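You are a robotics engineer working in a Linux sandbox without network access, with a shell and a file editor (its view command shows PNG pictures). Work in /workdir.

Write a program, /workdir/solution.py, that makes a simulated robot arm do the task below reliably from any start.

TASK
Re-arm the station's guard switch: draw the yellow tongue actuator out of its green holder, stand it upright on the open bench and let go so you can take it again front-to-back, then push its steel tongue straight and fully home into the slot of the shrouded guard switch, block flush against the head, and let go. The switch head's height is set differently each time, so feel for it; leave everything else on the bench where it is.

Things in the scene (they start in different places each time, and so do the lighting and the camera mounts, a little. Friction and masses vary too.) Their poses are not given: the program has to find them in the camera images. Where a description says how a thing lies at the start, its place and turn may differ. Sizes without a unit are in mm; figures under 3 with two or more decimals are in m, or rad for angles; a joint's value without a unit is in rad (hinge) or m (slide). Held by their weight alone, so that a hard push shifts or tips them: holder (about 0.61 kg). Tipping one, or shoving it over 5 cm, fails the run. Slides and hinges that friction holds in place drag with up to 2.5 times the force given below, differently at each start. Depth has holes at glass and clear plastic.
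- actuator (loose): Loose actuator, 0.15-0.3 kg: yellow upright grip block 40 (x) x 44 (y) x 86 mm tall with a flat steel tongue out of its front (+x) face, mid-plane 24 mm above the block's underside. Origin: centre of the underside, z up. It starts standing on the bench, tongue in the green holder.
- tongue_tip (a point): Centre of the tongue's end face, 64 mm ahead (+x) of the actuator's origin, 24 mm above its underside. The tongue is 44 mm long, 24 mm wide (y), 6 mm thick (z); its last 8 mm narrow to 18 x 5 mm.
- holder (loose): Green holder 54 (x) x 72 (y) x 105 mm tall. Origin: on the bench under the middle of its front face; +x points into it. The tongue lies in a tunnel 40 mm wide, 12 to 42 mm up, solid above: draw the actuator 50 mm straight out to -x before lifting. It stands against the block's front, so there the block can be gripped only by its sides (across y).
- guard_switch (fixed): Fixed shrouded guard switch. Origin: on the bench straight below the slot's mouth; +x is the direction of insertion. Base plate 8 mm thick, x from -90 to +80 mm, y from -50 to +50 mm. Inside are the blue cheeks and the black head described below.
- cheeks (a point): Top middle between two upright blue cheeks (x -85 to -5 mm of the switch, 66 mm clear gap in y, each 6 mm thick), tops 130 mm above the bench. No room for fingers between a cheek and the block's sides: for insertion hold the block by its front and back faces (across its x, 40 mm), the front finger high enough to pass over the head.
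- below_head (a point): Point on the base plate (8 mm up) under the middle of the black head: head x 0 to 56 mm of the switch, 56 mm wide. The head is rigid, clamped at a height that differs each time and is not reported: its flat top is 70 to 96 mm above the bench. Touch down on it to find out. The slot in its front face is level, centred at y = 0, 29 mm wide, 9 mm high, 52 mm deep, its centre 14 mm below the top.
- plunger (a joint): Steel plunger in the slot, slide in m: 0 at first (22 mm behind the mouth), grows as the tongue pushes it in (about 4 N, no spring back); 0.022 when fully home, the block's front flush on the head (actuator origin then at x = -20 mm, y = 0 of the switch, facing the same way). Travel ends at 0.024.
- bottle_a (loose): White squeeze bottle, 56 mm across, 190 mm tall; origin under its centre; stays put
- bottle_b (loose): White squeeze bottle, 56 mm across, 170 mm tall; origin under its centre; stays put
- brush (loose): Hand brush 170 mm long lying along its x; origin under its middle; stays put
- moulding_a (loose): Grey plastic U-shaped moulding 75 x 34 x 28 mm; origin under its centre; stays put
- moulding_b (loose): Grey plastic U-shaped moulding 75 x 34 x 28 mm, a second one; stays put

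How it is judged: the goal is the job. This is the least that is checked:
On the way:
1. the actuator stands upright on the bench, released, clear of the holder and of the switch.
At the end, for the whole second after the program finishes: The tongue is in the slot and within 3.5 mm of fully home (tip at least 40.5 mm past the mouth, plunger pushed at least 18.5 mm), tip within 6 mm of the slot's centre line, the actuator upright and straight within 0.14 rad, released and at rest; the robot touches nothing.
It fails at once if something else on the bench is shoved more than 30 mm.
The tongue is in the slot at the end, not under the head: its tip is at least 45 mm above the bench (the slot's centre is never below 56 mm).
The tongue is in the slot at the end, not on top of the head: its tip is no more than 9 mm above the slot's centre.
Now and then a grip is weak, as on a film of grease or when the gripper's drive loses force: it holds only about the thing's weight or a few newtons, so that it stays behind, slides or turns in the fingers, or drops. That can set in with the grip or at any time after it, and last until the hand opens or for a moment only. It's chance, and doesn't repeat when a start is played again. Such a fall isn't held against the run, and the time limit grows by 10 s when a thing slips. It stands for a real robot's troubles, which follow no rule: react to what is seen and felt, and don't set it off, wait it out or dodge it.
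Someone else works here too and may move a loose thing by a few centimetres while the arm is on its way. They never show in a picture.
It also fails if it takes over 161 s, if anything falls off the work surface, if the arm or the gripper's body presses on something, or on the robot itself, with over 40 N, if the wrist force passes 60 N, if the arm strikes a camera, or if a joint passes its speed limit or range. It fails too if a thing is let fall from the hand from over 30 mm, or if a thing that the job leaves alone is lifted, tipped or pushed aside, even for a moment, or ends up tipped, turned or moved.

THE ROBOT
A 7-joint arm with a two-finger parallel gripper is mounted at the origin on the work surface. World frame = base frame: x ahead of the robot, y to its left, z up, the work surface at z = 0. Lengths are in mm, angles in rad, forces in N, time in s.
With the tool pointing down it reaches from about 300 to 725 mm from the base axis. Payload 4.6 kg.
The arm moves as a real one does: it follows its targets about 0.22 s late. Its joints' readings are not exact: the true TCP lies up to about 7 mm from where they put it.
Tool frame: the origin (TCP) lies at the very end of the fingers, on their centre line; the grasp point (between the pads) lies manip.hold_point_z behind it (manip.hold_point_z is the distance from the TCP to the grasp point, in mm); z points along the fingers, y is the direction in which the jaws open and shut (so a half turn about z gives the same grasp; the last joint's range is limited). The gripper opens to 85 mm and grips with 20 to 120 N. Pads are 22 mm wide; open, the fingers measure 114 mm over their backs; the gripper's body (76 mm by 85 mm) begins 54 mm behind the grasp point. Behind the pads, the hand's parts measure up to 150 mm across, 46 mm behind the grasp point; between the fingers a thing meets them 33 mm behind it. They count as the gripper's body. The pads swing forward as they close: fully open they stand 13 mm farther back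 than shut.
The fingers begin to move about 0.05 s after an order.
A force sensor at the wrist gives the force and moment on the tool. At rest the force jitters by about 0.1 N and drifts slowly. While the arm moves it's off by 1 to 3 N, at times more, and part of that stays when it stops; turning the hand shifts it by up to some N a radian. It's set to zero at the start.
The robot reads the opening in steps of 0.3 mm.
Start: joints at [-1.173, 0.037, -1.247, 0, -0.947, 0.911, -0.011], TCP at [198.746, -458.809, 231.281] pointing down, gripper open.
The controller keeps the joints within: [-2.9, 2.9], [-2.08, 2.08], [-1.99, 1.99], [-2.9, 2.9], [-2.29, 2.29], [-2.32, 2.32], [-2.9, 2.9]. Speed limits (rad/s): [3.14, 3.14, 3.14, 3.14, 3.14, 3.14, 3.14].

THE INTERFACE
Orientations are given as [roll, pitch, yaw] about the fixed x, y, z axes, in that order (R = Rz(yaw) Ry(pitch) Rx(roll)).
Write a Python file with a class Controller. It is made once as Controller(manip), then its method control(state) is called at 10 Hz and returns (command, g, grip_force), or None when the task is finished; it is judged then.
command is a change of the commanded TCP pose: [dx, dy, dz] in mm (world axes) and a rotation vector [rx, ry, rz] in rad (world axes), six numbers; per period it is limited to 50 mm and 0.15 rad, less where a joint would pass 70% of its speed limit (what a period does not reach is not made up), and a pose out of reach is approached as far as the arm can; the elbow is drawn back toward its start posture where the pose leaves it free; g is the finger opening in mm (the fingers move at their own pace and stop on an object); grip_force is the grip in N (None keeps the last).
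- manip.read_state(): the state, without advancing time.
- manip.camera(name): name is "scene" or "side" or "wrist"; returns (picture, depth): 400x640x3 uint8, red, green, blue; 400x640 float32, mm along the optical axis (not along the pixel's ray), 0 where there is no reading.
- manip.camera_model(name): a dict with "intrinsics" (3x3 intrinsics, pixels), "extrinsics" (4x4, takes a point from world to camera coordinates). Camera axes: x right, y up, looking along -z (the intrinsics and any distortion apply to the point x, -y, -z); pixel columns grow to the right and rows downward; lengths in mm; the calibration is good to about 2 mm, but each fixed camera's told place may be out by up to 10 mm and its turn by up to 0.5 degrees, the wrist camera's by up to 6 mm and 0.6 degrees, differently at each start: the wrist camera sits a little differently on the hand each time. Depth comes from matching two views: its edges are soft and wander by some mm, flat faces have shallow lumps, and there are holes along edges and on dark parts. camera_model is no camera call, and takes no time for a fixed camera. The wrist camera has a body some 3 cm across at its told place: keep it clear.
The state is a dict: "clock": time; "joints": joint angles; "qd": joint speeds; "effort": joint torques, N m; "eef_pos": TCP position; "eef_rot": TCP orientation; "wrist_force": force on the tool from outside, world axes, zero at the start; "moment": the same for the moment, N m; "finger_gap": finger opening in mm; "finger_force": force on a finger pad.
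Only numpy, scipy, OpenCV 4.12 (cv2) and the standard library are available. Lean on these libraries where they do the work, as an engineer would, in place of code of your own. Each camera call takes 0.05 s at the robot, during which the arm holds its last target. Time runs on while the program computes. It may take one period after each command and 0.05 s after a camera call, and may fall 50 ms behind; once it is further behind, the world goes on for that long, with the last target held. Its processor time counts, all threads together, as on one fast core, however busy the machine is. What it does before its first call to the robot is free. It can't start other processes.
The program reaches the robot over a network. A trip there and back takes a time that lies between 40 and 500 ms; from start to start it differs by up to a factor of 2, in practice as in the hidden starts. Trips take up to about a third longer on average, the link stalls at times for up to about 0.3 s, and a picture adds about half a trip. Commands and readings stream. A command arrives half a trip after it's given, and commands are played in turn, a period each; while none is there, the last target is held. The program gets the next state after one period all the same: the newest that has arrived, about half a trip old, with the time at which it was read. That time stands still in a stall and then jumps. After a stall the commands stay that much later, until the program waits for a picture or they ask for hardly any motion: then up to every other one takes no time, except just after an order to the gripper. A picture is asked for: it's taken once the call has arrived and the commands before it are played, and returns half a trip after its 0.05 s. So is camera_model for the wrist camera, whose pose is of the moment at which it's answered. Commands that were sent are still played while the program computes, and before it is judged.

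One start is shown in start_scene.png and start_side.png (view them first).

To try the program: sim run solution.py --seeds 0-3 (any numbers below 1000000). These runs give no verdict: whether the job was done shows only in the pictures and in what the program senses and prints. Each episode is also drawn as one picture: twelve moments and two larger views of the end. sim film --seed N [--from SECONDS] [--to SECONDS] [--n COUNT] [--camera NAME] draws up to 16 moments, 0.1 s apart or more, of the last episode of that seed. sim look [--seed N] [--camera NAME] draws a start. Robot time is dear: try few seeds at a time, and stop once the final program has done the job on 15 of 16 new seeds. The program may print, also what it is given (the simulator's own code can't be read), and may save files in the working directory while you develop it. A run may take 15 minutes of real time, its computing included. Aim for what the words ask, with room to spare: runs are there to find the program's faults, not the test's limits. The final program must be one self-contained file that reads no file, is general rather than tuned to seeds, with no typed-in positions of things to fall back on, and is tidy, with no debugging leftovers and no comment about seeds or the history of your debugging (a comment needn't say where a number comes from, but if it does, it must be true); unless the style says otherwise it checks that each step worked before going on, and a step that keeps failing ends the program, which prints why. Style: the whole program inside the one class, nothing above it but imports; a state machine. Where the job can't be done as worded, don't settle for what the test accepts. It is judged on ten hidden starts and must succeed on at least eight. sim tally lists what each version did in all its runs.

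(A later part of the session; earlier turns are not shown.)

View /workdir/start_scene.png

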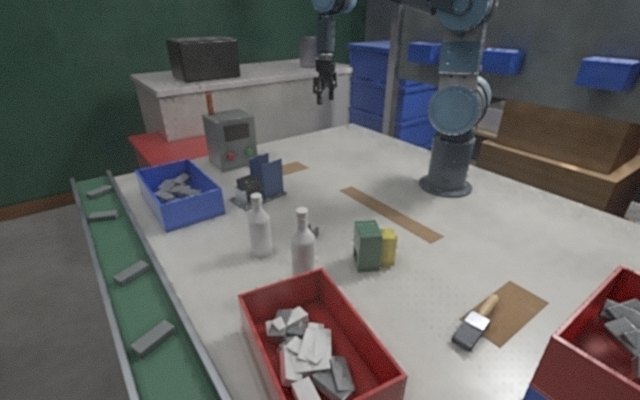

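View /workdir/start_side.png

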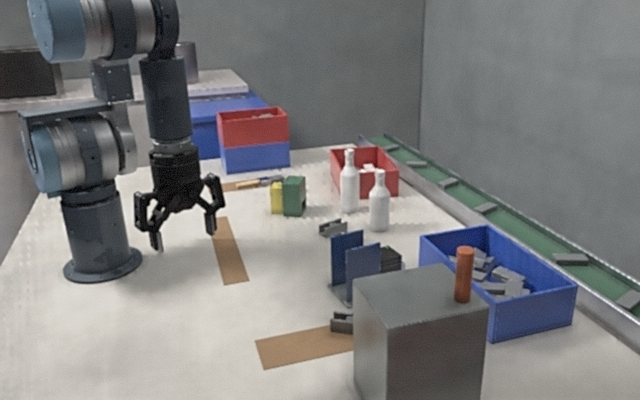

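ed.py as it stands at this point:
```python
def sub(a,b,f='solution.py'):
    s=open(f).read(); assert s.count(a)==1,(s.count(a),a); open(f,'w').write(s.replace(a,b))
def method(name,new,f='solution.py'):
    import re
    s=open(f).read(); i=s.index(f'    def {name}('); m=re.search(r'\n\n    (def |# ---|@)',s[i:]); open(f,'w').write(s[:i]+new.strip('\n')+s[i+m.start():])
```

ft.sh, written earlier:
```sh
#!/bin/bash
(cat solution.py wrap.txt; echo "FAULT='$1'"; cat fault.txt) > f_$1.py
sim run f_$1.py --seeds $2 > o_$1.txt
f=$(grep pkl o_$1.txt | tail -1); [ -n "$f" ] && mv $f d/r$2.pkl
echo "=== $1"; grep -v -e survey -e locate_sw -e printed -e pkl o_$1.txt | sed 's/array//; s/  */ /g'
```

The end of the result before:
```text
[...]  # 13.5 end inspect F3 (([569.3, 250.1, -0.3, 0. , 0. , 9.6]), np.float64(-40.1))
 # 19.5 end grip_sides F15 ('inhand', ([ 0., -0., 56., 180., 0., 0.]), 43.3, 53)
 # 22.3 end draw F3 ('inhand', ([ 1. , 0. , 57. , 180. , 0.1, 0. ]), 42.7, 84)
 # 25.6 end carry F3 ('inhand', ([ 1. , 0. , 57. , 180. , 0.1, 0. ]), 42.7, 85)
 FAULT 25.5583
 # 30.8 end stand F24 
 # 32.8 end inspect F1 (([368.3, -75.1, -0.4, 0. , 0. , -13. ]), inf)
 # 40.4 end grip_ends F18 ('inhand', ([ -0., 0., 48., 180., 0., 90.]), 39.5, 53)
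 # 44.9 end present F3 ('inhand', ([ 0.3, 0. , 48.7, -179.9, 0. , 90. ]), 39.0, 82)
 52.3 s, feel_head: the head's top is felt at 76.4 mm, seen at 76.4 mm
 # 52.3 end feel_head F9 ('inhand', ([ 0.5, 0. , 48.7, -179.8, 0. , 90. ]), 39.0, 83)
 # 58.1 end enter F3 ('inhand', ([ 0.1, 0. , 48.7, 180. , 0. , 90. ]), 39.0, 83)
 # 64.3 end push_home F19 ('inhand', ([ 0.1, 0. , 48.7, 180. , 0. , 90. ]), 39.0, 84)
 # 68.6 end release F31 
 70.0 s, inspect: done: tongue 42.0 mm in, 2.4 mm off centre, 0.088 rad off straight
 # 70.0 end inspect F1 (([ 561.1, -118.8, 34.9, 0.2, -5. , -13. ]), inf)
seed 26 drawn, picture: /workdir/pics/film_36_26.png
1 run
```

```bash
cd /workdir; python3 - <<'E'
from ed import *
sub("yield from s.move_held(s.station(-150,24)@s.frame(Rotation.from_rotvec([0,-.62,0]).as_matrix(),0),30);","yield from s.move_held(s.station(-200,55),90); yield from s.move_held(s.station(-97,55),90);",'fault.txt')
E
./ft.sh back 25; ./ft.sh back 3
```

```text
=== back
seed 25: ran (118.47 s, 0.32 s of it while the program computed)
 peaks (forces smoothed over 0.04 s; joint_speed as a share of its limit): {'wrist_N': 27.04, 'joint_speed': 0.65}
 # 14.6 end inspect F2 (([587. , 196.8, -0.1, 0. , 0. , -20.8]), np.float64(-39.8))
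 # 21.9 end grip_sides F14 ('inhand', ([ 0., 0., 56., 180., 0., 0.]), 43.3, 54)
 # 24.8 end draw F3 ('inhand', ([ 1.3, 0. , 56.7, 180. , 0.1, 0. ]), 42.7, 84)
 # 29.8 end carry F3 ('inhand', ([ 1.3, 0. , 56.7, 180. , 0.1, 0. ]), 42.7, 84)
 FAULT 33.3667
 35.5 s, stand: the actuator slipped out of the hand; trying again
 # 35.5 end stand F3 
 # 42.0 end recover F1 
 45.6 s, inspect: the actuator is not upright; trying again
 # 45.6 end inspect F1 (([ 382.2, -176.3, 20. , -121.5, -89.8, 162.7]), inf)
 # 54.4 end grip_fallen F4 ('inhand', ([ 42. , 0. , 33.6, 180. , 45. , 0. ]), 43.3, 53)
 # 70.3 end turn_upright F18 
 # 74.7 end inspect F1 (([ 283.4, -215.7, -0.1, 0. , 0. , -18.5]), inf)
 # 82.5 end grip_ends F20 ('inhand', ([ 0., 0., 48., 180., 0., -90.]), 39.5, 53)
 # 88.8 end present F3 ('inhand', ([ -1.3, 0. , 48.6, 179.9, 0. , -90. ]), 39.2, 83)
 97.1 s, feel_head: the head's top is felt at 83.9 mm, seen at 84.0 mm
 # 97.1 end feel_head F10 ('inhand', ([ -1.2, 0. , 48.6, 179.8, 0. , -90. ]), 39.2, 82)
 # 103.4 end enter F3 ('inhand', ([ -1.2, 0. , 48.6, 179.8, 0. , -90. ]), 39.2, 82)
 # 111.0 end push_home F17 ('inhand', ([ -1.2, 0. , 48.6, 179.8, 0. , -90. ]), 39.2, 83)
 # 115.3 end release F27 
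 116.8 s, inspect: done: tongue 41.8 mm in, 0.9 mm off centre, 0.085 rad off straight
 # 116.8 end inspect F1 (([ 512.8, -166.2, 42.6, -0.3, -4.8, 12.8]), inf)
seed 25 drawn, picture: /workdir/pics/film_37_25.png
1 run
=== back
seed 3: ran (125.26 s, 0.07 s of it while the program computed)
 peaks (forces smoothed over 0.04 s; joint_speed as a share of its limit): {'wrist_N': 24.49, 'joint_speed': 0.46}
 # 19.4 end inspect F4 (([ 465.3, -325.9, 0. , 0. , 0. , 3.2]), np.float64(-39.4))
 # 26.9 end grip_sides F15 ('inhand', ([ 0., 0., 56., 180., 0., 0.]), 43.3, 55)
 # 30.1 end draw F3 ('inhand', ([ 1. , 0. , 56.8, 180. , -0. , 0. ]), 42.7, 84)
 # 35.9 end carry F4 ('inhand', ([ 1. , 0. , 56.8, 180. , -0. , 0. ]), 42.7, 85)
 FAULT 39.4583
 41.7 s, stand: the actuator slipped out of the hand; trying again
 # 41.7 end stand F4 
 # 46.6 end recover F1 
 47.5 s, inspect: the actuator is not upright; trying again
 # 47.5 end inspect F1 (([318.7, 323. , 20.2, 104.9, -89.4, -89.4]), inf)
 # 55.5 end grip_fallen F19 ('inhand', ([ 61.3, 0. , 10.1, 180. , 75. , 0. ]), 43.3, 54)
 # 70.7 end turn_upright F16 
 # 75.5 end inspect F2 (([193.2, 349.1, 0.1, 0. , 0. , 79.2]), inf)
 # 83.6 end grip_ends F16 ('inhand', ([ 0., 0., 48., -180., 0., -90.]), 39.5, 53)
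 # 91.4 end present F4 ('inhand', ([ 0.3, 0. , 48.5, -180. , 0. , -90. ]), 39.2, 83)
 101.0 s, feel_head: the head's top is felt at 95.1 mm, seen at 95.0 mm
 # 101.0 end feel_head F11 ('inhand', ([ 0.4, 0. , 48.5, 180. , 0. , -90. ]), 39.2, 82)
 # 107.7 end enter F3 ('inhand', ([ 0.3, 0. , 48.5, -180. , 0. , -90. ]), 39.2, 82)
 # 117.3 end push_home F15 ('inhand', ([ 0.3, 0. , 48.5, -180. , 0. , -90. ]), 39.2, 83)
 # 121.8 end release F25 
 123.6 s, inspect: done: tongue 41.9 mm in, -1.5 mm off centre, 0.090 rad off straight
 # 123.6 end inspect F1 (([423.3, 303.3, 53.6, -0.1, -5.1, -13.7]), inf)
seed 3 drawn, picture: /workdir/pics/film_38_3.png
1 run
```

```bash
cd /workdir; sed -n 1,470p solution.py; awk 'length>120{print FILENAME": "FNR}' solution.py; wc -l solution.py
```

```bash
cd /workdir; sed -n 470,790p solution.py
```

```text
from types import SimpleNamespace

import cv2
import numpy as np
from scipy.optimize import least_squares
from scipy.spatial import cKDTree
from scipy.spatial.distance import cdist
from scipy.spatial.transform import Rotation


class Controller:
    """Moves the tongue actuator from its holder into the guard switch.

    A state machine. Each state is a generator that yields once per control
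    period and returns the next state. Undisturbed, the order is

        survey, locate_switch, inspect, grip_sides, draw, carry, stand, inspect,
        grip_ends, present, feel_head, enter, push_home, release, inspect.

    `inspect` looks at the actuator with an empty hand and picks the next step
    from how it lies, so it is also where the job resumes after a setback.
    Poses are 4x4 matrices; units are mm, rad, N and s.
    """

    class Setback(Exception):
        """A step did not work, but the job can go on."""

    PERIOD = 0.1
    MAX_SETBACKS = 3                # per state
    UP = np.array([0.0, 0.0, 1.0])

    # Actuator, in its own frame.
    BLOCK_CENTRE = np.array([0.0, 0.0, 43.0])
    BLOCK_HALF = np.array([20.0, 22.0, 43.0])
    TIP = np.array([64.0, 0.0, 24.0])
    TONGUE_UNDERSIDE = 21.0

    # Holder and switch, in their own frames.
    HOLDER_TOP = 105.0
    CHEEK_TOP = 130.0
    CHEEK_CENTRE = np.array([-45.0, 36.0, 65.0])
    CHEEK_HALF = np.array([40.0, 3.0, 65.0])
    HEAD_HALF = 28.0
    SLOT_BELOW_TOP = 14.0
    PLATE_TOP = 8.0
    # Let go, the block leans back as far as the slot's play allows, its lower edge on the head.
    HANGING_DEPTH = 41.8

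    # Stations of the actuator's origin along the switch's x.
    X_STAND, X_GATE, X_CLEAR, X_FEEL, X_HOME = -205.0, -185.0, -69.0, -52.0, -20.0

    # Hand.
    OPEN, AJAR = 85.0, 68.0
    LIGHT_FORCE, FIRM_FORCE, GRIP_FORCE = 20.0, 52.0, 80.0
    PAD_HALF_WIDTH = 11.0
    PAD_ROOT = -50.8                # tool z of the open pads' rear end
    GRIP_HIGH, GRIP_LOW = 56.0, 48.0    # TCP above the block's underside
    HOVER = 62.0
    MAX_LEAN = 1.1                  # from straight down, with the fingers near the bench
    TRAVEL_Z = 235.0
    CARRY_LIFT, ARRIVAL_LIFT = 36.0, 18.0
    # Spheres (x, y, z, radius) round the fingers, knuckles, camera, body and wrist.
    HAND_SPHERES = np.array([[0, 41, -22, 15], [0, -41, -22, 15], [0, 50, -70, 26], [0, -50, -70, 26],
                             [70, -18, -142, 30], [0, 0, -110, 55], [0, 0, -190, 60], [0, 0, -280, 60],
                             [0, 0, -370, 90]], float)

    # Hue range and least saturation, on OpenCV's scale.
    COLOURS = {"yellow": (18, 38, 75), "green": (50, 92, 30), "blue": (100, 125, 45)}

    def __init__(self, manip):
        cv2.setNumThreads(1)
        self.manip = manip
        self.reading = None         # newest robot state
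        self.target = None          # commanded TCP pose
        self.sent = None            # commanded TCP pose of the previous period
        self.opening = self.OPEN
        self.squeeze = self.LIGHT_FORCE
        self.lens = None            # wrist camera intrinsics
        self.mount = None           # wrist camera in the tool frame
        self.obstacles = None       # rows of x, y, height above the bench
        self.levelling = np.eye(4)  # turn and shift that correct the TCP's reading, from the last wrist view
        self.switch = None
        self.head_top = None        # as seen
        self.slot_y, self.slot_z = 0.0, None    # actuator's place that lines the tongue up, as felt
        self.actuator = None        # last known pose
        self.holder_gap = np.inf    # from the tongue's tip to the holder, negative inside it
        self.in_hand = None         # actuator in the tool frame while it is held
        self.held_gap = None
        self.last_firm = None       # when the grip was last felt to be firm
        self.has_stood = False
        self.setbacks = {}
        self.state = self.survey
        self.steps = self.state()

    def control(self, state):
        self.reading = state
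        if self.target is None:
            self.target = self.tcp()
        self.sent = self.target
        while self.state is not None:
            try:
                self.watch_grip()
                next(self.steps)
                shift = self.target[:3, 3] - self.sent[:3, 3]
                turn = Rotation.from_matrix(self.target[:3, :3] @ self.sent[:3, :3].T)
                return np.r_[shift, turn.as_rotvec()], self.opening, self.squeeze
            except StopIteration as finished:
                self.change_state(finished.value)
            except self.Setback as setback:
                self.change_state(self.recover if self.may_retry(setback) else None)
        return None

    def change_state(self, state):
        self.state = state
        self.steps = state() if state else None

    def may_retry(self, reason):
        name = self.state.__name__
        self.setbacks[name] = self.setbacks.get(name, 0) + 1
        retry = self.setbacks[name] <= self.MAX_SETBACKS
        self.say(f"{reason}; " + ("trying again" if retry else "this step keeps failing, so I stop"))
        return retry

    def say(self, message):
        print(f"{self.reading['clock']:.1f} s, {self.state.__name__}: {message}")

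    def require(self, condition, otherwise):
        if not condition:
            raise self.Setback(otherwise)

    def watch_grip(self):
        if self.in_hand is None:
            return
        if self.reading["finger_gap"] < self.held_gap - 8:
            self.actuator, self.in_hand = self.tcp() @ self.in_hand, None
            raise self.Setback("the actuator slipped out of the hand")
        if self.reading["finger_force"] > self.FIRM_FORCE:
            self.last_firm = self.reading["clock"]
        if self.state in (self.draw, self.carry, self.present, self.feel_head):
            self.require(self.reading["clock"] - self.last_firm < 0.7, "the grip has lost its force")

    # ------------------------------------------------------------------ states

    def survey(self):
        """Calibrate the wrist camera; find things roughly with the fixed cameras."""
        self.opening = self.OPEN
        yield from self.settle()
        self.calibrate_wrist()
        points, hsv = self.overview()
        height = points[:, 2]
        block = self.densest(points[self.coloured(hsv, "yellow") & (height > 35)], 40, "actuator")
        cheeks = self.densest(points[self.coloured(hsv, "blue") & (abs(height - 122) < 18)], 90, "switch")
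        self.actuator = self.pose(*block, yaw=self.azimuth(block))
        self.switch = self.pose(*cheeks, yaw=self.azimuth(cheeks)) @ self.pose(-self.CHEEK_CENTRE[0])
        self.obstacles = np.empty((0, 3))
        self.add_obstacles(points[(height > 15) & (np.linalg.norm(points[:, :2] - block, axis=1) > 100)])
        return self.locate_switch

    def locate_switch(self):
        """Measure the switch from high up, then from close by in the inserting posture."""
        between = self.pose(self.CHEEK_CENTRE[0])
        yield from self.travel(self.end_grip(self.switch @ between, self.TRAVEL_Z))
        first, _ = self.fit_switch((yield from self.look()))
        yield from self.travel(self.end_grip(first @ between, self.CHEEK_TOP + 35))
        view = yield from self.look()
        self.switch, head_top = self.fit_switch(view)
        shift, turn = self.difference(first, self.switch)
        self.require(shift < 5 and turn < 0.05, "two views of the switch disagree")
        self.head_top = head_top
        self.add_obstacles(view.points)
        return self.inspect

    def inspect(self):
        """Look at the actuator from above and decide what it needs next."""
        centre = self.apply(self.actuator, self.BLOCK_CENTRE)
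        if np.linalg.norm(centre[:2] - self.target[:2, 3]) > 60 or self.lean(self.target) > 0.2:
            above = self.pose(*centre[:2], yaw=self.azimuth(centre))
            yield from self.travel(above @ self.hand(self.TRAVEL_Z))
        yield from self.sight_actuator()
        if self.in_slot():
            depth, aside, _ = self.apply(self.seat(self.actuator), self.TIP)
            skew = self.difference(self.switch, self.actuator)[1]
            report = f"tongue {depth:.1f} mm in, {aside:.1f} mm off centre, {skew:.3f} rad off straight"
            if depth > self.HANGING_DEPTH - 1 and skew < 0.125:
                self.say(f"done: {report}")
                return None
            return self.grip_ends if self.may_retry(f"not home: {report}") else None
        if self.tilt(self.actuator) > 0.15:
            return self.grip_fallen if self.may_retry("the actuator is not upright") else None
        if self.holder_gap < 25:
            return self.grip_sides
        self.has_stood = self.has_stood or self.room(self.actuator[:2, 3]) > 75
        if self.has_stood:
            return self.grip_ends
        return self.grip_sides if self.may_retry("the actuator does not stand on open bench") else None

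    def grip_sides(self):
        yield from self.take(lambda: self.actuator @ self.hand(self.GRIP_HIGH))
        return self.draw

    def draw(self):
        """Pull the tongue straight out of the holder's tunnel."""
        yield from self.move_held(self.held() @ self.pose(min(self.holder_gap - 16, 0)), 45)
        view = yield from self.check_grip()
        self.require(self.gap_to_holder(view) > 5, "the tongue is still in the holder")
        return self.carry

    def carry(self):
        yield from self.transport(self.free_spots(10)[0])
        return self.stand

    def stand(self):
        """Put the actuator down where it is; a slight lean rights itself when the hand opens."""
        yield from self.sight_held()
        if self.tilt(self.actuator) > 0.35:
            return self.turn_upright
        x, y, _ = self.seat(self.actuator)[:3, 3]
        yield from self.set_down(self.PLATE_TOP if -110 < x < 0 and abs(y) < 50 else 0.0)
        return self.inspect

    def grip_ends(self):
        """Take the block by its front and back, standing or hanging in the slot."""
        def grip():
            below_cheeks = self.difference(self.switch, self.actuator)[0] < 180 and not self.in_slot()
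            return self.end_grip(self.actuator, self.GRIP_HIGH if below_cheeks else self.GRIP_LOW)

        yield from self.take(grip)
        if not self.in_slot():
            return self.present
        yield from self.sight_held()
        yield from self.move_held(self.station(self.seat(self.held())[0, 3] - 2, self.slot_z, self.slot_y), 8)
        return self.push_home

    def present(self):
        """Bring the actuator between the cheeks, tongue just short of the head and above it."""
        if not self.in_lane(self.X_STAND - 40):
            yield from self.transport(self.station(self.X_GATE, 0))
        x, _, z = self.seat(self.held())[:3, 3]
        over = self.head_top - self.TONGUE_UNDERSIDE + 4
        yield from self.move_held(self.station(min(x, self.X_CLEAR), z + 1), 40)
        yield from self.move_held(self.station(min(x, self.X_CLEAR), over), 80)
        yield from self.move_held(self.station(self.X_CLEAR, over), 90)
        yield from self.check_grip()
        return self.feel_head

    def feel_head(self):
        """Touch the tongue down on the head; the slot lies a known way below."""
        expected = self.head_top - self.TONGUE_UNDERSIDE
        blocked = yield from self.probe(self.switch[:3, 0], self.X_FEEL - self.X_CLEAR - 4, 8.0, lead=5.0)
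        self.require(blocked is None, "the tongue did not pass over the head")
        yield from self.move_held(self.station(self.X_FEEL, expected + 1.5), 15)
        touch = yield from self.probe(-self.UP, 5.0, 2.0)
        self.require(touch is not None, "the head was not felt under the tongue")
        felt = self.seat(touch @ self.in_hand)[2, 3] + self.TONGUE_UNDERSIDE
        yield from self.move_held(self.station(self.X_FEEL, expected + 3), 20)
        yield from self.move_held(self.station(self.X_CLEAR, expected + 3), 40)
        yield from self.check_grip(1.0)
        self.say(f"the head's top is felt at {felt:.1f} mm, seen at {self.head_top:.1f} mm")
        self.slot_z = felt - self.SLOT_BELOW_TOP - self.TIP[2]
        return self.enter

    def enter(self):
        """Ease the tongue's tip and shoulders through the mouth, searching round it if they catch."""
        for aside, higher in ((0, 0), (2, 0), (-2, 0), (0, 1.3), (0, -1.3)):
            outside = self.station(self.X_CLEAR, self.slot_z + higher, aside)
            yield from self.move_held(outside, 40)
            yield from self.check_grip()
            yield from self.move_held(outside @ self.pose(3), 15)
            if (yield from self.probe(self.switch[:3, 0], 12.0, 7.0, lead=3.5)) is None:
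                self.slot_y, self.slot_z = aside, self.slot_z + higher
                return self.push_home
            self.say("the tongue caught at the slot's mouth")
            yield from self.move_held(outside, 30)
        raise self.Setback("the tongue does not go into the slot")

    def push_home(self):
        """Push the plunger in until the block is felt to meet the head."""
        stop = yield from self.probe(self.switch[:3, 0], 45.0, 15.0, lead=4.4)
        self.require(stop is not None, "the block was not felt to meet the head")
        short = self.X_HOME - self.seat(stop @ self.in_hand)[0, 3]
        self.require(short < 2, f"the tongue jammed {short:.1f} mm short of home")
        return self.release

    def release(self):
        """Rest the tongue on the slot's floor and let go."""
        yield from self.move_held(self.held() @ self.pose(z=-1), 5)
        yield from self.let_go(10)
        yield from self.move(self.target @ self.pose(y=-self.mount[1, 3]), 90)    # camera square to the block
        return self.inspect

    def grip_fallen(self):
        """Grip a toppled actuator at a slant that leaves room both now and when it is upright."""
        grasp, grips = self.GRIP_LOW + self.manip.hold_point_z, []
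        for yaw in np.radians(range(0, 360, 90)):
            for slant in np.radians(range(-75, 76, 15)):
                pitch = self.frame(Rotation.from_euler("y", slant).as_matrix(), 0)
                tool = self.actuator @ self.hand(grasp, yaw) @ pitch @ self.pose(z=self.manip.hold_point_z)
                tool = self.shifted(tool, max(14 - tool[2, 3], 0) * self.UP)
                if self.lean(tool) < 0.9:
                    grips.append((tool, 10 * max(self.lean(tool), abs(slant))))
        grip = self.best_pose(grips)
        self.opening = self.AJAR
        yield from self.reach(grip @ self.pose(z=-self.HOVER))
        yield from self.close_on(grip)
        return self.turn_upright

    def turn_upright(self):
        """Stand a slantwise held actuator on open bench; what the hand cannot lean, gravity finishes."""
        grip = np.linalg.inv(self.in_hand)
        excess = max(1 - self.MAX_LEAN / self.lean(grip), 0)
        grip = self.frame((Rotation.align_vectors([-self.UP], [grip[:3, 2]])[0] ** excess).as_matrix(), 0) @ grip
        tool = self.best_pose([(spot @ self.pose(yaw=yaw) @ grip, abs(yaw) + rank / 5)
                               for rank, spot in enumerate(self.free_spots(50)[:25])
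                               for yaw in np.radians(range(-180, 180, 30))])
        yield from self.reach(self.shifted(tool, self.ARRIVAL_LIFT * self.UP))
        yield from self.check_grip(8.0, 0.2)
        yield from self.set_down(0.0)
        return self.inspect

    def recover(self):
        """After a setback: put down what is held, clear the hand and find the actuator again."""
        yield from self.settle()
        if self.in_hand is not None:
            yield from self.sight_held()
            x = self.seat(self.actuator)[0, 3]
            if self.in_slot() and x > self.X_HOME - 12:
                return self.release
            if self.in_lane(-125):
                yield from self.move(self.shifted(self.target, (self.X_CLEAR - 2 - x) * self.switch[:3, 0]), 30)
            return self.stand
        yield from self.let_go()
        yield from self.move(self.shifted(self.target, (self.TRAVEL_Z - self.target[2, 3]) * self.UP), 200)
        if self.head_top is None:
            return self.survey
        view = yield from self.look()
        if len(view.block) > 150:
            place = np.median(view.block[:, :2], axis=0)
        else:
            points, hsv = self.overview()
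            place = self.densest(points[self.coloured(hsv, "yellow") & (points[:, 2] > 30)], 40, "actuator")
        centre = self.apply(self.actuator, self.BLOCK_CENTRE)
        self.actuator = self.shifted(self.actuator, np.r_[place - centre[:2], 0])
        return self.inspect

    # ---------------------------------------------------------------- handling

    def take(self, grip):
        """Hover over grip() until a fresh look confirms it, then close on the actuator there."""
        self.opening = self.AJAR
        for _ in range(4):
            planned = grip()
            yield from self.travel(planned @ self.pose(z=-self.HOVER))
            yield from self.sight_actuator()
            self.require(self.tilt(self.actuator) < 0.35, "the actuator is no longer upright")
            shift, turn = self.difference(planned, grip())
            if shift < 6 and turn < 0.1:
                yield from self.close_on(grip())
                return
        raise self.Setback("the actuator is somewhere else at every look")

    def close_on(self, grip):
        """Go in and close lightly; ease the weight off before squeezing, which drives the pads forward."""
        in_hand = self.between_pads(np.linalg.inv(grip) @ self.actuator)
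        width = 2 * abs(in_hand[1, :3]) @ self.BLOCK_HALF
        yield from self.move(grip @ self.pose(z=-45), 90)
        yield from self.move(grip, 60, limit=20.0)
        self.opening, self.squeeze = width + 6, self.LIGHT_FORCE
        yield from self.wait(2)
        yield from self.move_fingers(width - 4, 30)
        self.opening = 0.0
        yield from self.move(self.shifted(self.target, 2 * self.UP), 30)
        yield
        for self.squeeze in np.linspace(self.LIGHT_FORCE, self.GRIP_FORCE, 5):
            yield
        yield from self.wait_for(lambda: self.reading["finger_force"] > self.FIRM_FORCE, 1.4)
        gap, force = self.reading["finger_gap"], self.reading["finger_force"]
        self.require(abs(gap - width) < 3, f"the fingers closed to {gap:.1f} mm, not {width:.0f} mm")
        self.require(force > self.FIRM_FORCE, f"the fingers grip with only {force:.0f} N")
        self.in_hand, self.held_gap, self.last_firm = in_hand, gap, self.reading["clock"]

    def set_down(self, floor):
        """Lower the actuator to near the floor, feel for the rest of the way, and let go."""
        held = self.held()
        lowest = self.apply(held, self.BLOCK_CENTRE)[2] - abs(held[2, :3]) @ self.BLOCK_HALF
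        yield from self.move(self.shifted(self.target, min(floor + 4 - lowest, 0) * self.UP), 50)
        if (yield from self.probe(-self.UP, 7.0, 2.5, lead=0.9)) is None:
            self.say("no firm contact; the actuator seems to give way in the fingers")
        yield from self.let_go()

    def let_go(self, speed=30):
        """Open gently and back the hand off along its fingers."""
        if self.in_hand is not None:
            self.actuator, self.in_hand = self.held(), None
        self.opening, self.squeeze = self.reading["finger_gap"], self.LIGHT_FORCE
        yield from self.move_fingers(min(self.opening + 18, self.AJAR), speed)
        self.opening = self.AJAR
        yield from self.wait_for(lambda: self.reading["finger_gap"] > self.AJAR - 10, 2.0)
        self.require(self.reading["finger_gap"] > self.AJAR - 10, "the hand did not open")
        yield from self.move(self.target @ self.pose(z=-70), 90)

    def check_grip(self, most_shift=3.0, most_turn=0.05):
        """Make sure by eye that the actuator has not slid or turned in the fingers."""
        before = self.in_hand
        view = yield from self.sight_held()
        shift, turn = self.difference(before, self.in_hand)
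        self.require(shift < most_shift and turn < most_turn,
                     f"the actuator moved in the fingers by {shift:.1f} mm and {turn:.2f} rad")
        return view

    def between_pads(self, in_hand):
        """The nearest pose in the tool frame that is square to the pads and midway between them."""
        axis = in_hand[:3, np.argmax(abs(in_hand[1, :3]))]
        square = Rotation.align_vectors([[0, np.sign(axis[1]), 0]], [axis])[0].as_matrix() @ in_hand[:3, :3]
        centre = self.apply(in_hand, self.BLOCK_CENTRE) * [1, 0, 1]
        return self.frame(square, centre - square @ self.BLOCK_CENTRE)

    def held(self):
        return self.target @ self.in_hand

    def hand(self, height, yaw=0.0):
        """A tool pose pointing down, above the origin of the frame it is applied to."""
        return self.pose(z=height, yaw=yaw) @ np.diag([1.0, -1.0, -1.0, 1.0])

    def end_grip(self, base, height):
        """Of the two tool poses with the jaws along base's x, the one that is easier on the wrist."""
        return min((base @ self.hand(height, yaw) for yaw in (np.pi / 2, -np.pi / 2)),
                   key=lambda tool: abs(self.twist(tool)) + 0.5 * abs(self.twist(tool) - self.twist(self.target)))

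    def station(self, x, z, y=0.0):
        return self.switch @ self.pose(x, y, z)

    def seat(self, pose):
        """A pose in the switch's frame."""
        return np.linalg.inv(self.switch) @ pose

    def in_lane(self, start):
        """Whether the actuator is lined up with the switch, beyond x = start."""
        x, y, _ = self.apply(self.seat(self.actuator), self.BLOCK_CENTRE)
        return start < x < 0 and abs(y) < 20 and self.switch[:3, 0] @ self.actuator[:3, 0] > 0.8

    def in_slot(self):
        x, y, z = self.apply(self.seat(self.actuator), self.TIP)
        return (self.slot_z is not None and self.in_lane(-self.TIP[0]) and x > 5 and abs(y) < 10
                and abs(z - self.head_top + self.SLOT_BELOW_TOP) < 8)

    # ---------------------------------------------------------------- planning

    def add_obstacles(self, points):
        """Keep the highest point over each 5 mm cell of the bench."""
        points = np.vstack([self.obstacles, points])
        points = points[np.argsort(-points[:, 2])]
        cells = np.round(points[:, 0] / 5) + 4096 * np.round(points[:, 1] / 5)
        self.obstacles = points[np.unique(cells, return_index=True)[1]]

    def room(self, places):
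        """Distance to the obstacles, overlooking a few stray points."""
        return cKDTree(self.obstacles[:, :2]).query(places, k=4)[0][..., -1]

    def free_spots(self, spacing):
        """Poses on open bench in easy reach, those nearest the way into the switch first."""
        best = self.station(self.X_STAND, 0)
        grid = np.mgrid[-150:151:spacing, -300:301:spacing, 0:1].reshape(3, -1).T
        places = self.apply(best, grid)[:, :2]
        reach = np.linalg.norm(places, axis=1)
        grid = grid[(reach > 345) & (reach < 650) & (self.room(places) > 92)]
        self.require(len(grid), "there is no open bench to stand the actuator on")
        return [best @ self.pose(*offset) for offset in sorted(grid, key=np.linalg.norm)]

    def best_pose(self, options):
        """Of (tool pose, cost) pairs, a cheap one that the wrist can take with the hand clear of things."""
879 solution.py
```

```text
        """Of (tool pose, cost) pairs, a cheap one that the wrist can take with the hand clear of things."""
        scored = []
        for tool, cost in options:
            centres, radii = self.apply(tool, self.HAND_SPHERES[:, :3]), self.HAND_SPHERES[:, 3]
            if abs(self.twist(tool)) < 2.1 and 285 < np.linalg.norm(centres[-1, :2]) < 720:
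                across = cdist(centres[:, :2], self.obstacles[:, :2])
                above = np.maximum(centres[:, 2:] - self.obstacles[:, 2], 0)
                nearest = np.partition(np.hypot(across, above), 2, axis=1)[:, 2]
                clearance = (np.minimum(nearest, centres[:, 2]) - radii).min()
                if clearance > 2:
                    scored.append((cost + abs(self.twist(tool)) - min(clearance, 12), tool))
        self.require(scored, "the hand has no room to turn the actuator upright")
        return min(scored, key=lambda option: option[0])[1]

    def lift_needed(self, start, end):
        """How high the actuator must go for it and the hand to clear all between two poses."""
        lift = self.ARRIVAL_LIFT
        for share in np.linspace(0, 1, 2 + int(self.difference(start, end)[0] / 20)):
            place = (1 - share) * start[:2, 3] + share * end[:2, 3]
            yaw = self.yaw(start) + share * self.wrap(self.yaw(end) - self.yaw(start))
            near = self.obstacles[abs(self.obstacles[:, :2] - place).max(axis=1) < 100]
            x, y, height = self.apply(np.linalg.inv(self.pose(*place, yaw=yaw)), near).T
            below_actuator = (x > -36) & (x < self.TIP[0] + 10) & (abs(y) < 45)
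            needs = np.r_[height[below_actuator] + 15, height[np.hypot(x, y) < 95] - 100]
            if len(needs) > 3:
                lift = max(lift, np.sort(needs)[-3])
        return lift

    def transport(self, goal):
        """Carry the actuator to above goal, backing up first if that avoids climbing over things."""
        start = self.upright(self.held())
        routes = []
        for back in range(0, 161, 40):
            via = start @ self.pose(-back)
            if back == 0 or np.linalg.norm(via[:2, 3]) > 345:
                arrival = self.lift_needed(via, goal)
                lift = max(self.lift_needed(start, via), arrival, self.CARRY_LIFT)
                routes.append((lift + back / 50, [(start, lift), (via, lift), (goal, arrival)]))
        for waypoint, lift in min(routes, key=lambda route: route[0])[1]:
            yield from self.move_held(self.upright(waypoint, lift), 140)

    # ------------------------------------------------------------------ motion

    def tcp(self):
        turn = Rotation.from_euler("xyz", self.reading["eef_rot"]).as_matrix()
        return self.frame(self.levelling[:3, :3] @ turn, self.levelling[:3, 3] + self.reading["eef_pos"])

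    def twist(self, tool):
        """The hand's yaw relative to the arm's plane, which the last joint has to provide."""
        return self.wrap(self.yaw(tool) - self.azimuth(tool[:3, 3]))

    def lean(self, tool):
        return np.pi - self.tilt(tool)

    def wait(self, periods):
        for _ in range(periods):
            yield

    def wait_for(self, condition, timeout):
        deadline = self.reading["clock"] + timeout
        while not condition() and self.reading["clock"] < deadline:
            yield

    def settle(self):
        def at_rest():
            shift, turn = self.difference(self.target, self.tcp())
            return shift < 0.8 and turn < 0.004 and abs(self.reading["qd"]).max() < 0.006

        yield
        yield from self.wait_for(at_rest, 1.4)

    def move(self, goal, speed, limit=None, arc=False):
        """Move smoothly, straight or round the base; back off if the force changes by over limit."""
        def coordinates(tool):
            x, y, z = tool[:3, 3]
            bearing = self.azimuth((x, y))
            roll, pitch, _ = Rotation.from_matrix((tool @ self.hand(0))[:3, :3]).as_euler("xyz")
            place = (np.hypot(x, y), bearing) if arc else (x, y)
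            return np.array([*place, z, roll, pitch, bearing + self.twist(tool)])

        origin, force = self.target, self.reading["wrist_force"]
        start, end = coordinates(origin), coordinates(goal)
        duration = max(self.difference(origin, goal)[0] / speed, np.linalg.norm((end - start)[3:]) / 0.9,
                       abs(self.twist(goal) - self.twist(origin)) / 1.2)
        periods = int(duration / self.PERIOD) + (3 if duration > 0.01 else 1)
        for share in (1 - np.cos(np.linspace(0, np.pi, periods + 1)[1:])) / 2:
            a, b, z, *angles = start + share * (end - start)
            place = (a * np.cos(b), a * np.sin(b), z) if arc else (a, b, z)
            self.target = self.frame(Rotation.from_euler("xyz", angles).as_matrix(), place) @ self.hand(0)
            yield
            if limit and np.linalg.norm(self.reading["wrist_force"] - force) > limit:
                yield from self.move(origin, 200)
                raise self.Setback("the hand met something on its way")

    def move_fingers(self, opening, speed):
        periods = int(abs(opening - self.opening) / speed / self.PERIOD) + 1
        for self.opening in np.linspace(self.opening, opening, periods + 1)[1:]:
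            yield

    def move_held(self, goal, speed):
        yield from self.move(goal @ np.linalg.inv(self.in_hand), speed)

    def travel(self, goal):
        """Move up, across (at travel height if it is far or the hand leans) and down."""
        far = np.linalg.norm(goal[:2, 3] - self.target[:2, 3]) > 60
        leaning = max(self.lean(goal), self.lean(self.target)) > 0.2
        level = max(goal[2, 3], self.target[2, 3], self.TRAVEL_Z if far or leaning else 0)
        yield from self.move(self.shifted(self.target, (level - self.target[2, 3]) * self.UP), 220)
        yield from self.move(self.shifted(goal, (level - goal[2, 3]) * self.UP), 360, arc=True)
        yield from self.move(goal, 190)

    def reach(self, goal):
        """Travel to an awkward pose, making sure well above it that the arm can follow."""
        above = self.shifted(goal, 50 * self.UP)
        yield from self.travel(above)
        yield from self.look()
        shift, turn = self.difference(above, self.tcp())
        self.require(shift < 20 and turn < 0.1, "the arm cannot take up the pose")
        yield from self.move(goal, 120)

    def probe(self, direction, distance, force, lead=0.7):
        """Advance until the opposing force has risen by force; return the TCP pose there, or None.

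        The target never runs more than lead ahead of the last reported position,
        which bounds the contact force however late the readings are.
        """
        yield from self.settle()
        start, origin, rest = self.target, self.reading["eef_pos"], self.reading["wrist_force"]
        deadline = self.reading["clock"] + 2 + 2 * distance / lead
        ordered = 0.0
        while self.reading["clock"] < deadline:
            reached = (self.reading["eef_pos"] - origin) @ direction
            if (rest - self.reading["wrist_force"]) @ direction > force:
                contact = self.tcp()
                self.target = self.shifted(start, reached * direction)
                yield
                return contact
            if reached > distance:
                break
            ordered = max(ordered, min(ordered + lead / 6, reached + lead))
            self.target = self.shifted(start, ordered * direction)
            yield
        return None

    # -------------------------------------------------------------- perception

    def capture(self, name, lens, camera):
        """Images of points (placed by the camera's pose), of colours, and of where the depth is sound."""
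        picture, depth = self.manip.camera(name)
        kernel = np.ones((3, 3), np.uint8)
        spread = cv2.dilate(depth, kernel) - cv2.erode(np.where(depth > 0, depth, np.float32(1e6)), kernel)
        filled = cv2.blur(np.float32(depth > 0), (3, 3))
        good = (depth > 0) & (filled > 0.7) & (spread < 0.04 * np.minimum(depth, 600))
        rows, columns = np.indices(depth.shape, np.float32)
        to_point = camera[:3, :3] @ np.diag([1, -1, -1]) @ np.linalg.inv(lens)
        points = cv2.transform(cv2.merge([columns * depth, rows * depth, depth]), np.c_[to_point, camera[:3, 3]])
        return points, cv2.cvtColor(cv2.blur(picture, (3, 3)), cv2.COLOR_RGB2HSV), good

    def coloured(self, hsv, colour):
        low, high, saturation = self.COLOURS[colour]
        return (hsv[..., 0] >= low) & (hsv[..., 0] <= high) & (hsv[..., 1] > saturation) & (hsv[..., 2] > 20)

    def overview(self):
        """Points within the arm's reach from both fixed cameras, z above the bench, and their colours."""
        clouds, colours = [], []
        for name in ("scene", "side"):
            model = self.manip.camera_model(name)
            points, hsv, good = self.capture(name, model["intrinsics"], np.linalg.inv(model["extrinsics"]))
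            x, y, z = cv2.split(points)
            reach = cv2.magnitude(x, y)
            keep = good & (reach > 220) & (reach < 800) & (x > 0) & (z > -25) & (z < 205)
            clouds.append(self.apply(self.level_bench(points[keep]), points[keep]))
            colours.append(hsv[keep])
        return np.vstack(clouds), np.vstack(colours)

    def densest(self, points, radius, what):
        self.require(len(points) > 10, f"the {what} is not in sight")
        places = self.thinned(points, 500)[:, :2]
        return np.median(places[max(cKDTree(places).query_ball_point(places, radius), key=len)], axis=0)

    def level_bench(self, points):
        """The small tilt and rise that bring the bench, as the points show it, to z = 0."""
        points = self.thinned(points[abs(points[:, 2]) < 25], 4000)
        self.require(len(points) > 200, "the bench is not in sight")
        terms = np.c_[points[:, :2], np.ones(len(points))]
        plane = np.array([0, 0, np.median(points[:, 2])])
        for tolerance in (10, 5, 3, 1.5):
            near = abs(terms @ plane - points[:, 2]) < tolerance
            plane = np.linalg.lstsq(terms[near], points[near, 2], rcond=None)[0]
        return self.frame(Rotation.from_rotvec([-plane[1], plane[0], 0]).as_matrix(), -plane[2] * self.UP)

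    def calibrate_wrist(self):
        """Correct the wrist camera's told place by where it sees the open finger pads."""
        model, self.levelling = self.manip.camera_model("wrist"), np.eye(4)
        self.lens, told = model["intrinsics"], np.linalg.inv(model["extrinsics"] @ self.tcp())
        points, _, good = self.capture("wrist", self.lens, told)
        x, y, z = points[good & (points[..., 2] < 0)].T

        def face(values):
            self.require(len(values) > 20, "the finger pads are not in sight")
            values = self.thinned(values, 800)
            close = abs(values[:, None] - values) < 0.6
            return values[close[close.sum(axis=1).argmax()]].mean()

        half_gap = self.reading["finger_gap"] / 2
        pads = (abs(z - self.PAD_ROOT - 19) < 11) & (abs(x) < 20) & (abs(abs(y) - half_gap) < 14)
        off_y = (face(y[pads & (y > 0)]) + face(y[pads & (y < 0)])) / 2
        edges = abs(abs(y - off_y) - half_gap - 3) < 2
        off_x = face(x[pads & edges]) - self.PAD_HALF_WIDTH
        off_z = face(z[edges & (abs(x - off_x) < 9) & (abs(z - self.PAD_ROOT) < 8)]) - self.PAD_ROOT
        self.mount = self.shifted(told, -np.array([off_x, off_y, off_z]))

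    def look(self):
        """Come to rest and take a wrist view; level the TCP's reading by the bench and return what is on it."""
        yield from self.settle()
        in_tool, hsv, good = self.capture("wrist", self.lens, self.mount)
        self.reading = self.manip.read_state()
        sample = self.apply(self.tcp(), in_tool[::6, ::6][good[::6, ::6]]) - [*self.tcp()[:2, 3], 0]
        loaded = self.in_hand is not None and self.seat(self.held())[0, 3] > -self.TIP[0] and self.in_lane(-125)
        strain = np.linalg.inv(self.tcp()) @ self.target if loaded else np.eye(4)
        self.levelling = self.level_bench(sample[np.linalg.norm(sample, axis=1) < 400]) @ self.levelling
        self.target = self.sent = self.tcp() @ strain
        points = self.apply(self.tcp(), in_tool)
        height = points[..., 2]

        yellow = self.coloured(hsv, "yellow") & (height > 10)
        patches = cv2.connectedComponents(cv2.erode(np.uint8(yellow), np.ones((3, 3), np.uint8)))[1]
        sizes = np.bincount(patches[good & (height > 32)], minlength=2)[1:]
        block = good & (patches == 1 + sizes.argmax()) & sizes.any()

        x, y, z = cv2.split(in_tool)
        hand = cv2.dilate(np.uint8(good & (z < -5) & (abs(x) < 45) & (abs(y) < 85)), np.ones((17, 17), np.uint8))
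        scene = good & (hand == 0) & (height > 6) & (cv2.magnitude(x, y) < 300)
        return SimpleNamespace(points=points[scene], hsv=hsv[scene], block=points[block])

    def fit_switch(self, view):
        """The switch's pose and the height of its head."""
        guess = self.apply(self.switch, [self.CHEEK_CENTRE[0], 0, 0])
        near = (np.linalg.norm(view.points[:, :2] - guess[:2], axis=1) < 160) & (view.points[:, 2] > 45)
        points, blue = view.points[near], self.coloured(view.hsv[near], "blue")
        rims = points[blue & (abs(points[:, 2] - self.CHEEK_TOP + 5) < 8)]
        self.require(len(rims) > 50, "the switch's cheeks are not in sight")
        centre, _, angle = cv2.minAreaRect(rims[:, :2].astype(np.float32))

        def head_heights(pose):
            x, y, z = self.apply(np.linalg.inv(pose), points).T
            return z[(abs(x - self.HEAD_HALF) < 22) & (abs(y) < 22) & (abs(z - 83) < 17) & ~blue]

        def on_cheeks(pose):
            return np.mean(abs(abs(self.apply(np.linalg.inv(pose), rims)[:, 1]) - self.CHEEK_CENTRE[1]) < 7)

        rough = max((self.pose(*centre, yaw=np.radians(angle + turn)) @ self.pose(-self.CHEEK_CENTRE[0])
                     for turn in range(0, 360, 90)), key=lambda pose: (on_cheeks(pose) > 0.7, len(head_heights(pose))))
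        self.require(len(head_heights(rough)) > 100, "the switch's head is not in sight")
        top = np.median(head_heights(rough))

        def distances(change, cloud):
            local = self.apply(np.linalg.inv(rough @ self.pose(*change[:2], yaw=change[2] / 50)), cloud)
            local[:, 1] = abs(local[:, 1])
            head = self.box_distance(local - [self.HEAD_HALF, 0, top - 15], [self.HEAD_HALF, self.HEAD_HALF, 15])
            return np.minimum(head, self.box_distance(local - self.CHEEK_CENTRE, self.CHEEK_HALF))

        cloud = self.thinned(points[distances(np.zeros(3), points) < 5], 2500)
        fit = least_squares(distances, np.zeros(3), args=(cloud,), loss="soft_l1", f_scale=0.5, max_nfev=25)
        self.require(np.median(abs(fit.fun)) < 1.2, "what is seen does not fit the switch")
        return rough @ self.pose(*fit.x[:2], yaw=fit.x[2] / 50), top

    def sight_actuator(self):
        """Measure the free actuator, however it lies, and what stands round it."""
        view = yield from self.look()
        self.require(len(view.block) > 150, "the actuator is not in sight")
        found = self.fit_block(view.block, self.guess_block(view))
        self.actuator = found
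        if self.tilt(found) < 0.06 and not self.in_slot():
            self.actuator = self.upright(self.actuator, found[2, 3])
        self.holder_gap = self.gap_to_holder(view)
        local = self.apply(np.linalg.inv(found), view.points)
        own = self.box_distance(local - [22, 0, 43], [42, 22, 43]) < 14
        self.add_obstacles(view.points[~own | self.coloured(view.hsv, "green") & (view.points[:, 2] > 95)])

    def sight_held(self):
        """Measure how the actuator sits in the fingers."""
        view = yield from self.look()
        points = self.apply(np.linalg.inv(self.tcp()), view.block)
        if np.sum(np.linalg.norm(points, axis=1) < 50) < 150:
            self.actuator, self.in_hand = self.held(), None
            raise self.Setback("the actuator is not in the hand")
        self.in_hand = self.fit_block(points, self.in_hand, free=(0, 2, 4))
        self.actuator = self.held()
        return view

    def guess_block(self, view):
        """A rough pose from the block's uppermost face; the tongue or the holder tells its front."""
        points = self.thinned(view.block, 2000)
        a, b, c = points[np.random.default_rng(0).integers(len(points), size=(3, 200))]
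        normals = np.cross(b - a, c - a)
        normals /= np.linalg.norm(normals, axis=1, keepdims=True) + 1e-9
        offsets = np.einsum("nk,npk->np", normals, points - a[:, None])
        inliers = (abs(offsets) < 1.5) & (abs(normals[:, 2:]) > 0.68)
        face = points[inliers[inliers.sum(axis=1).argmax()]]
        self.require(len(face) > 60, "no upper face of the actuator is in sight")
        normal = np.linalg.eigh(np.cov(face.T))[1][:, 0]
        plane = self.frame(Rotation.align_vectors([normal * np.sign(normal[2])], [self.UP])[0].as_matrix(),
                           face.mean(axis=0))
        centre, size, angle = cv2.minAreaRect(self.apply(np.linalg.inv(plane), face)[:, :2].astype(np.float32))
        plane = plane @ self.pose(*centre, yaw=np.radians(angle + (90 if size[1] > size[0] else 0)))

        candidates = []
        for pitch in ((90, -90) if max(size) > 58 else (0,)):
            for spin in range(0, 360, 90):
                turn = Rotation.from_euler("zy", [spin, pitch], degrees=True).as_matrix()
                sunk = abs(turn[2]) @ self.BLOCK_HALF
                candidates.append(plane @ self.frame(turn, -sunk * self.UP) @ self.pose(*-self.BLOCK_CENTRE))

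        near = (np.linalg.norm(view.points - plane[:3, 3], axis=1) < 120) & (view.points[:, 2] > 12)
        around = view.points[near]
        holder = self.coloured(view.hsv[near], "green") & (abs(around[:, 2] - self.HOLDER_TOP) < 4)

        def evidence(pose):
            x, y, z = self.apply(np.linalg.inv(pose), around).T
            ahead = (x > 26) & (x < self.TIP[0]) & (abs(y) < 14)
```

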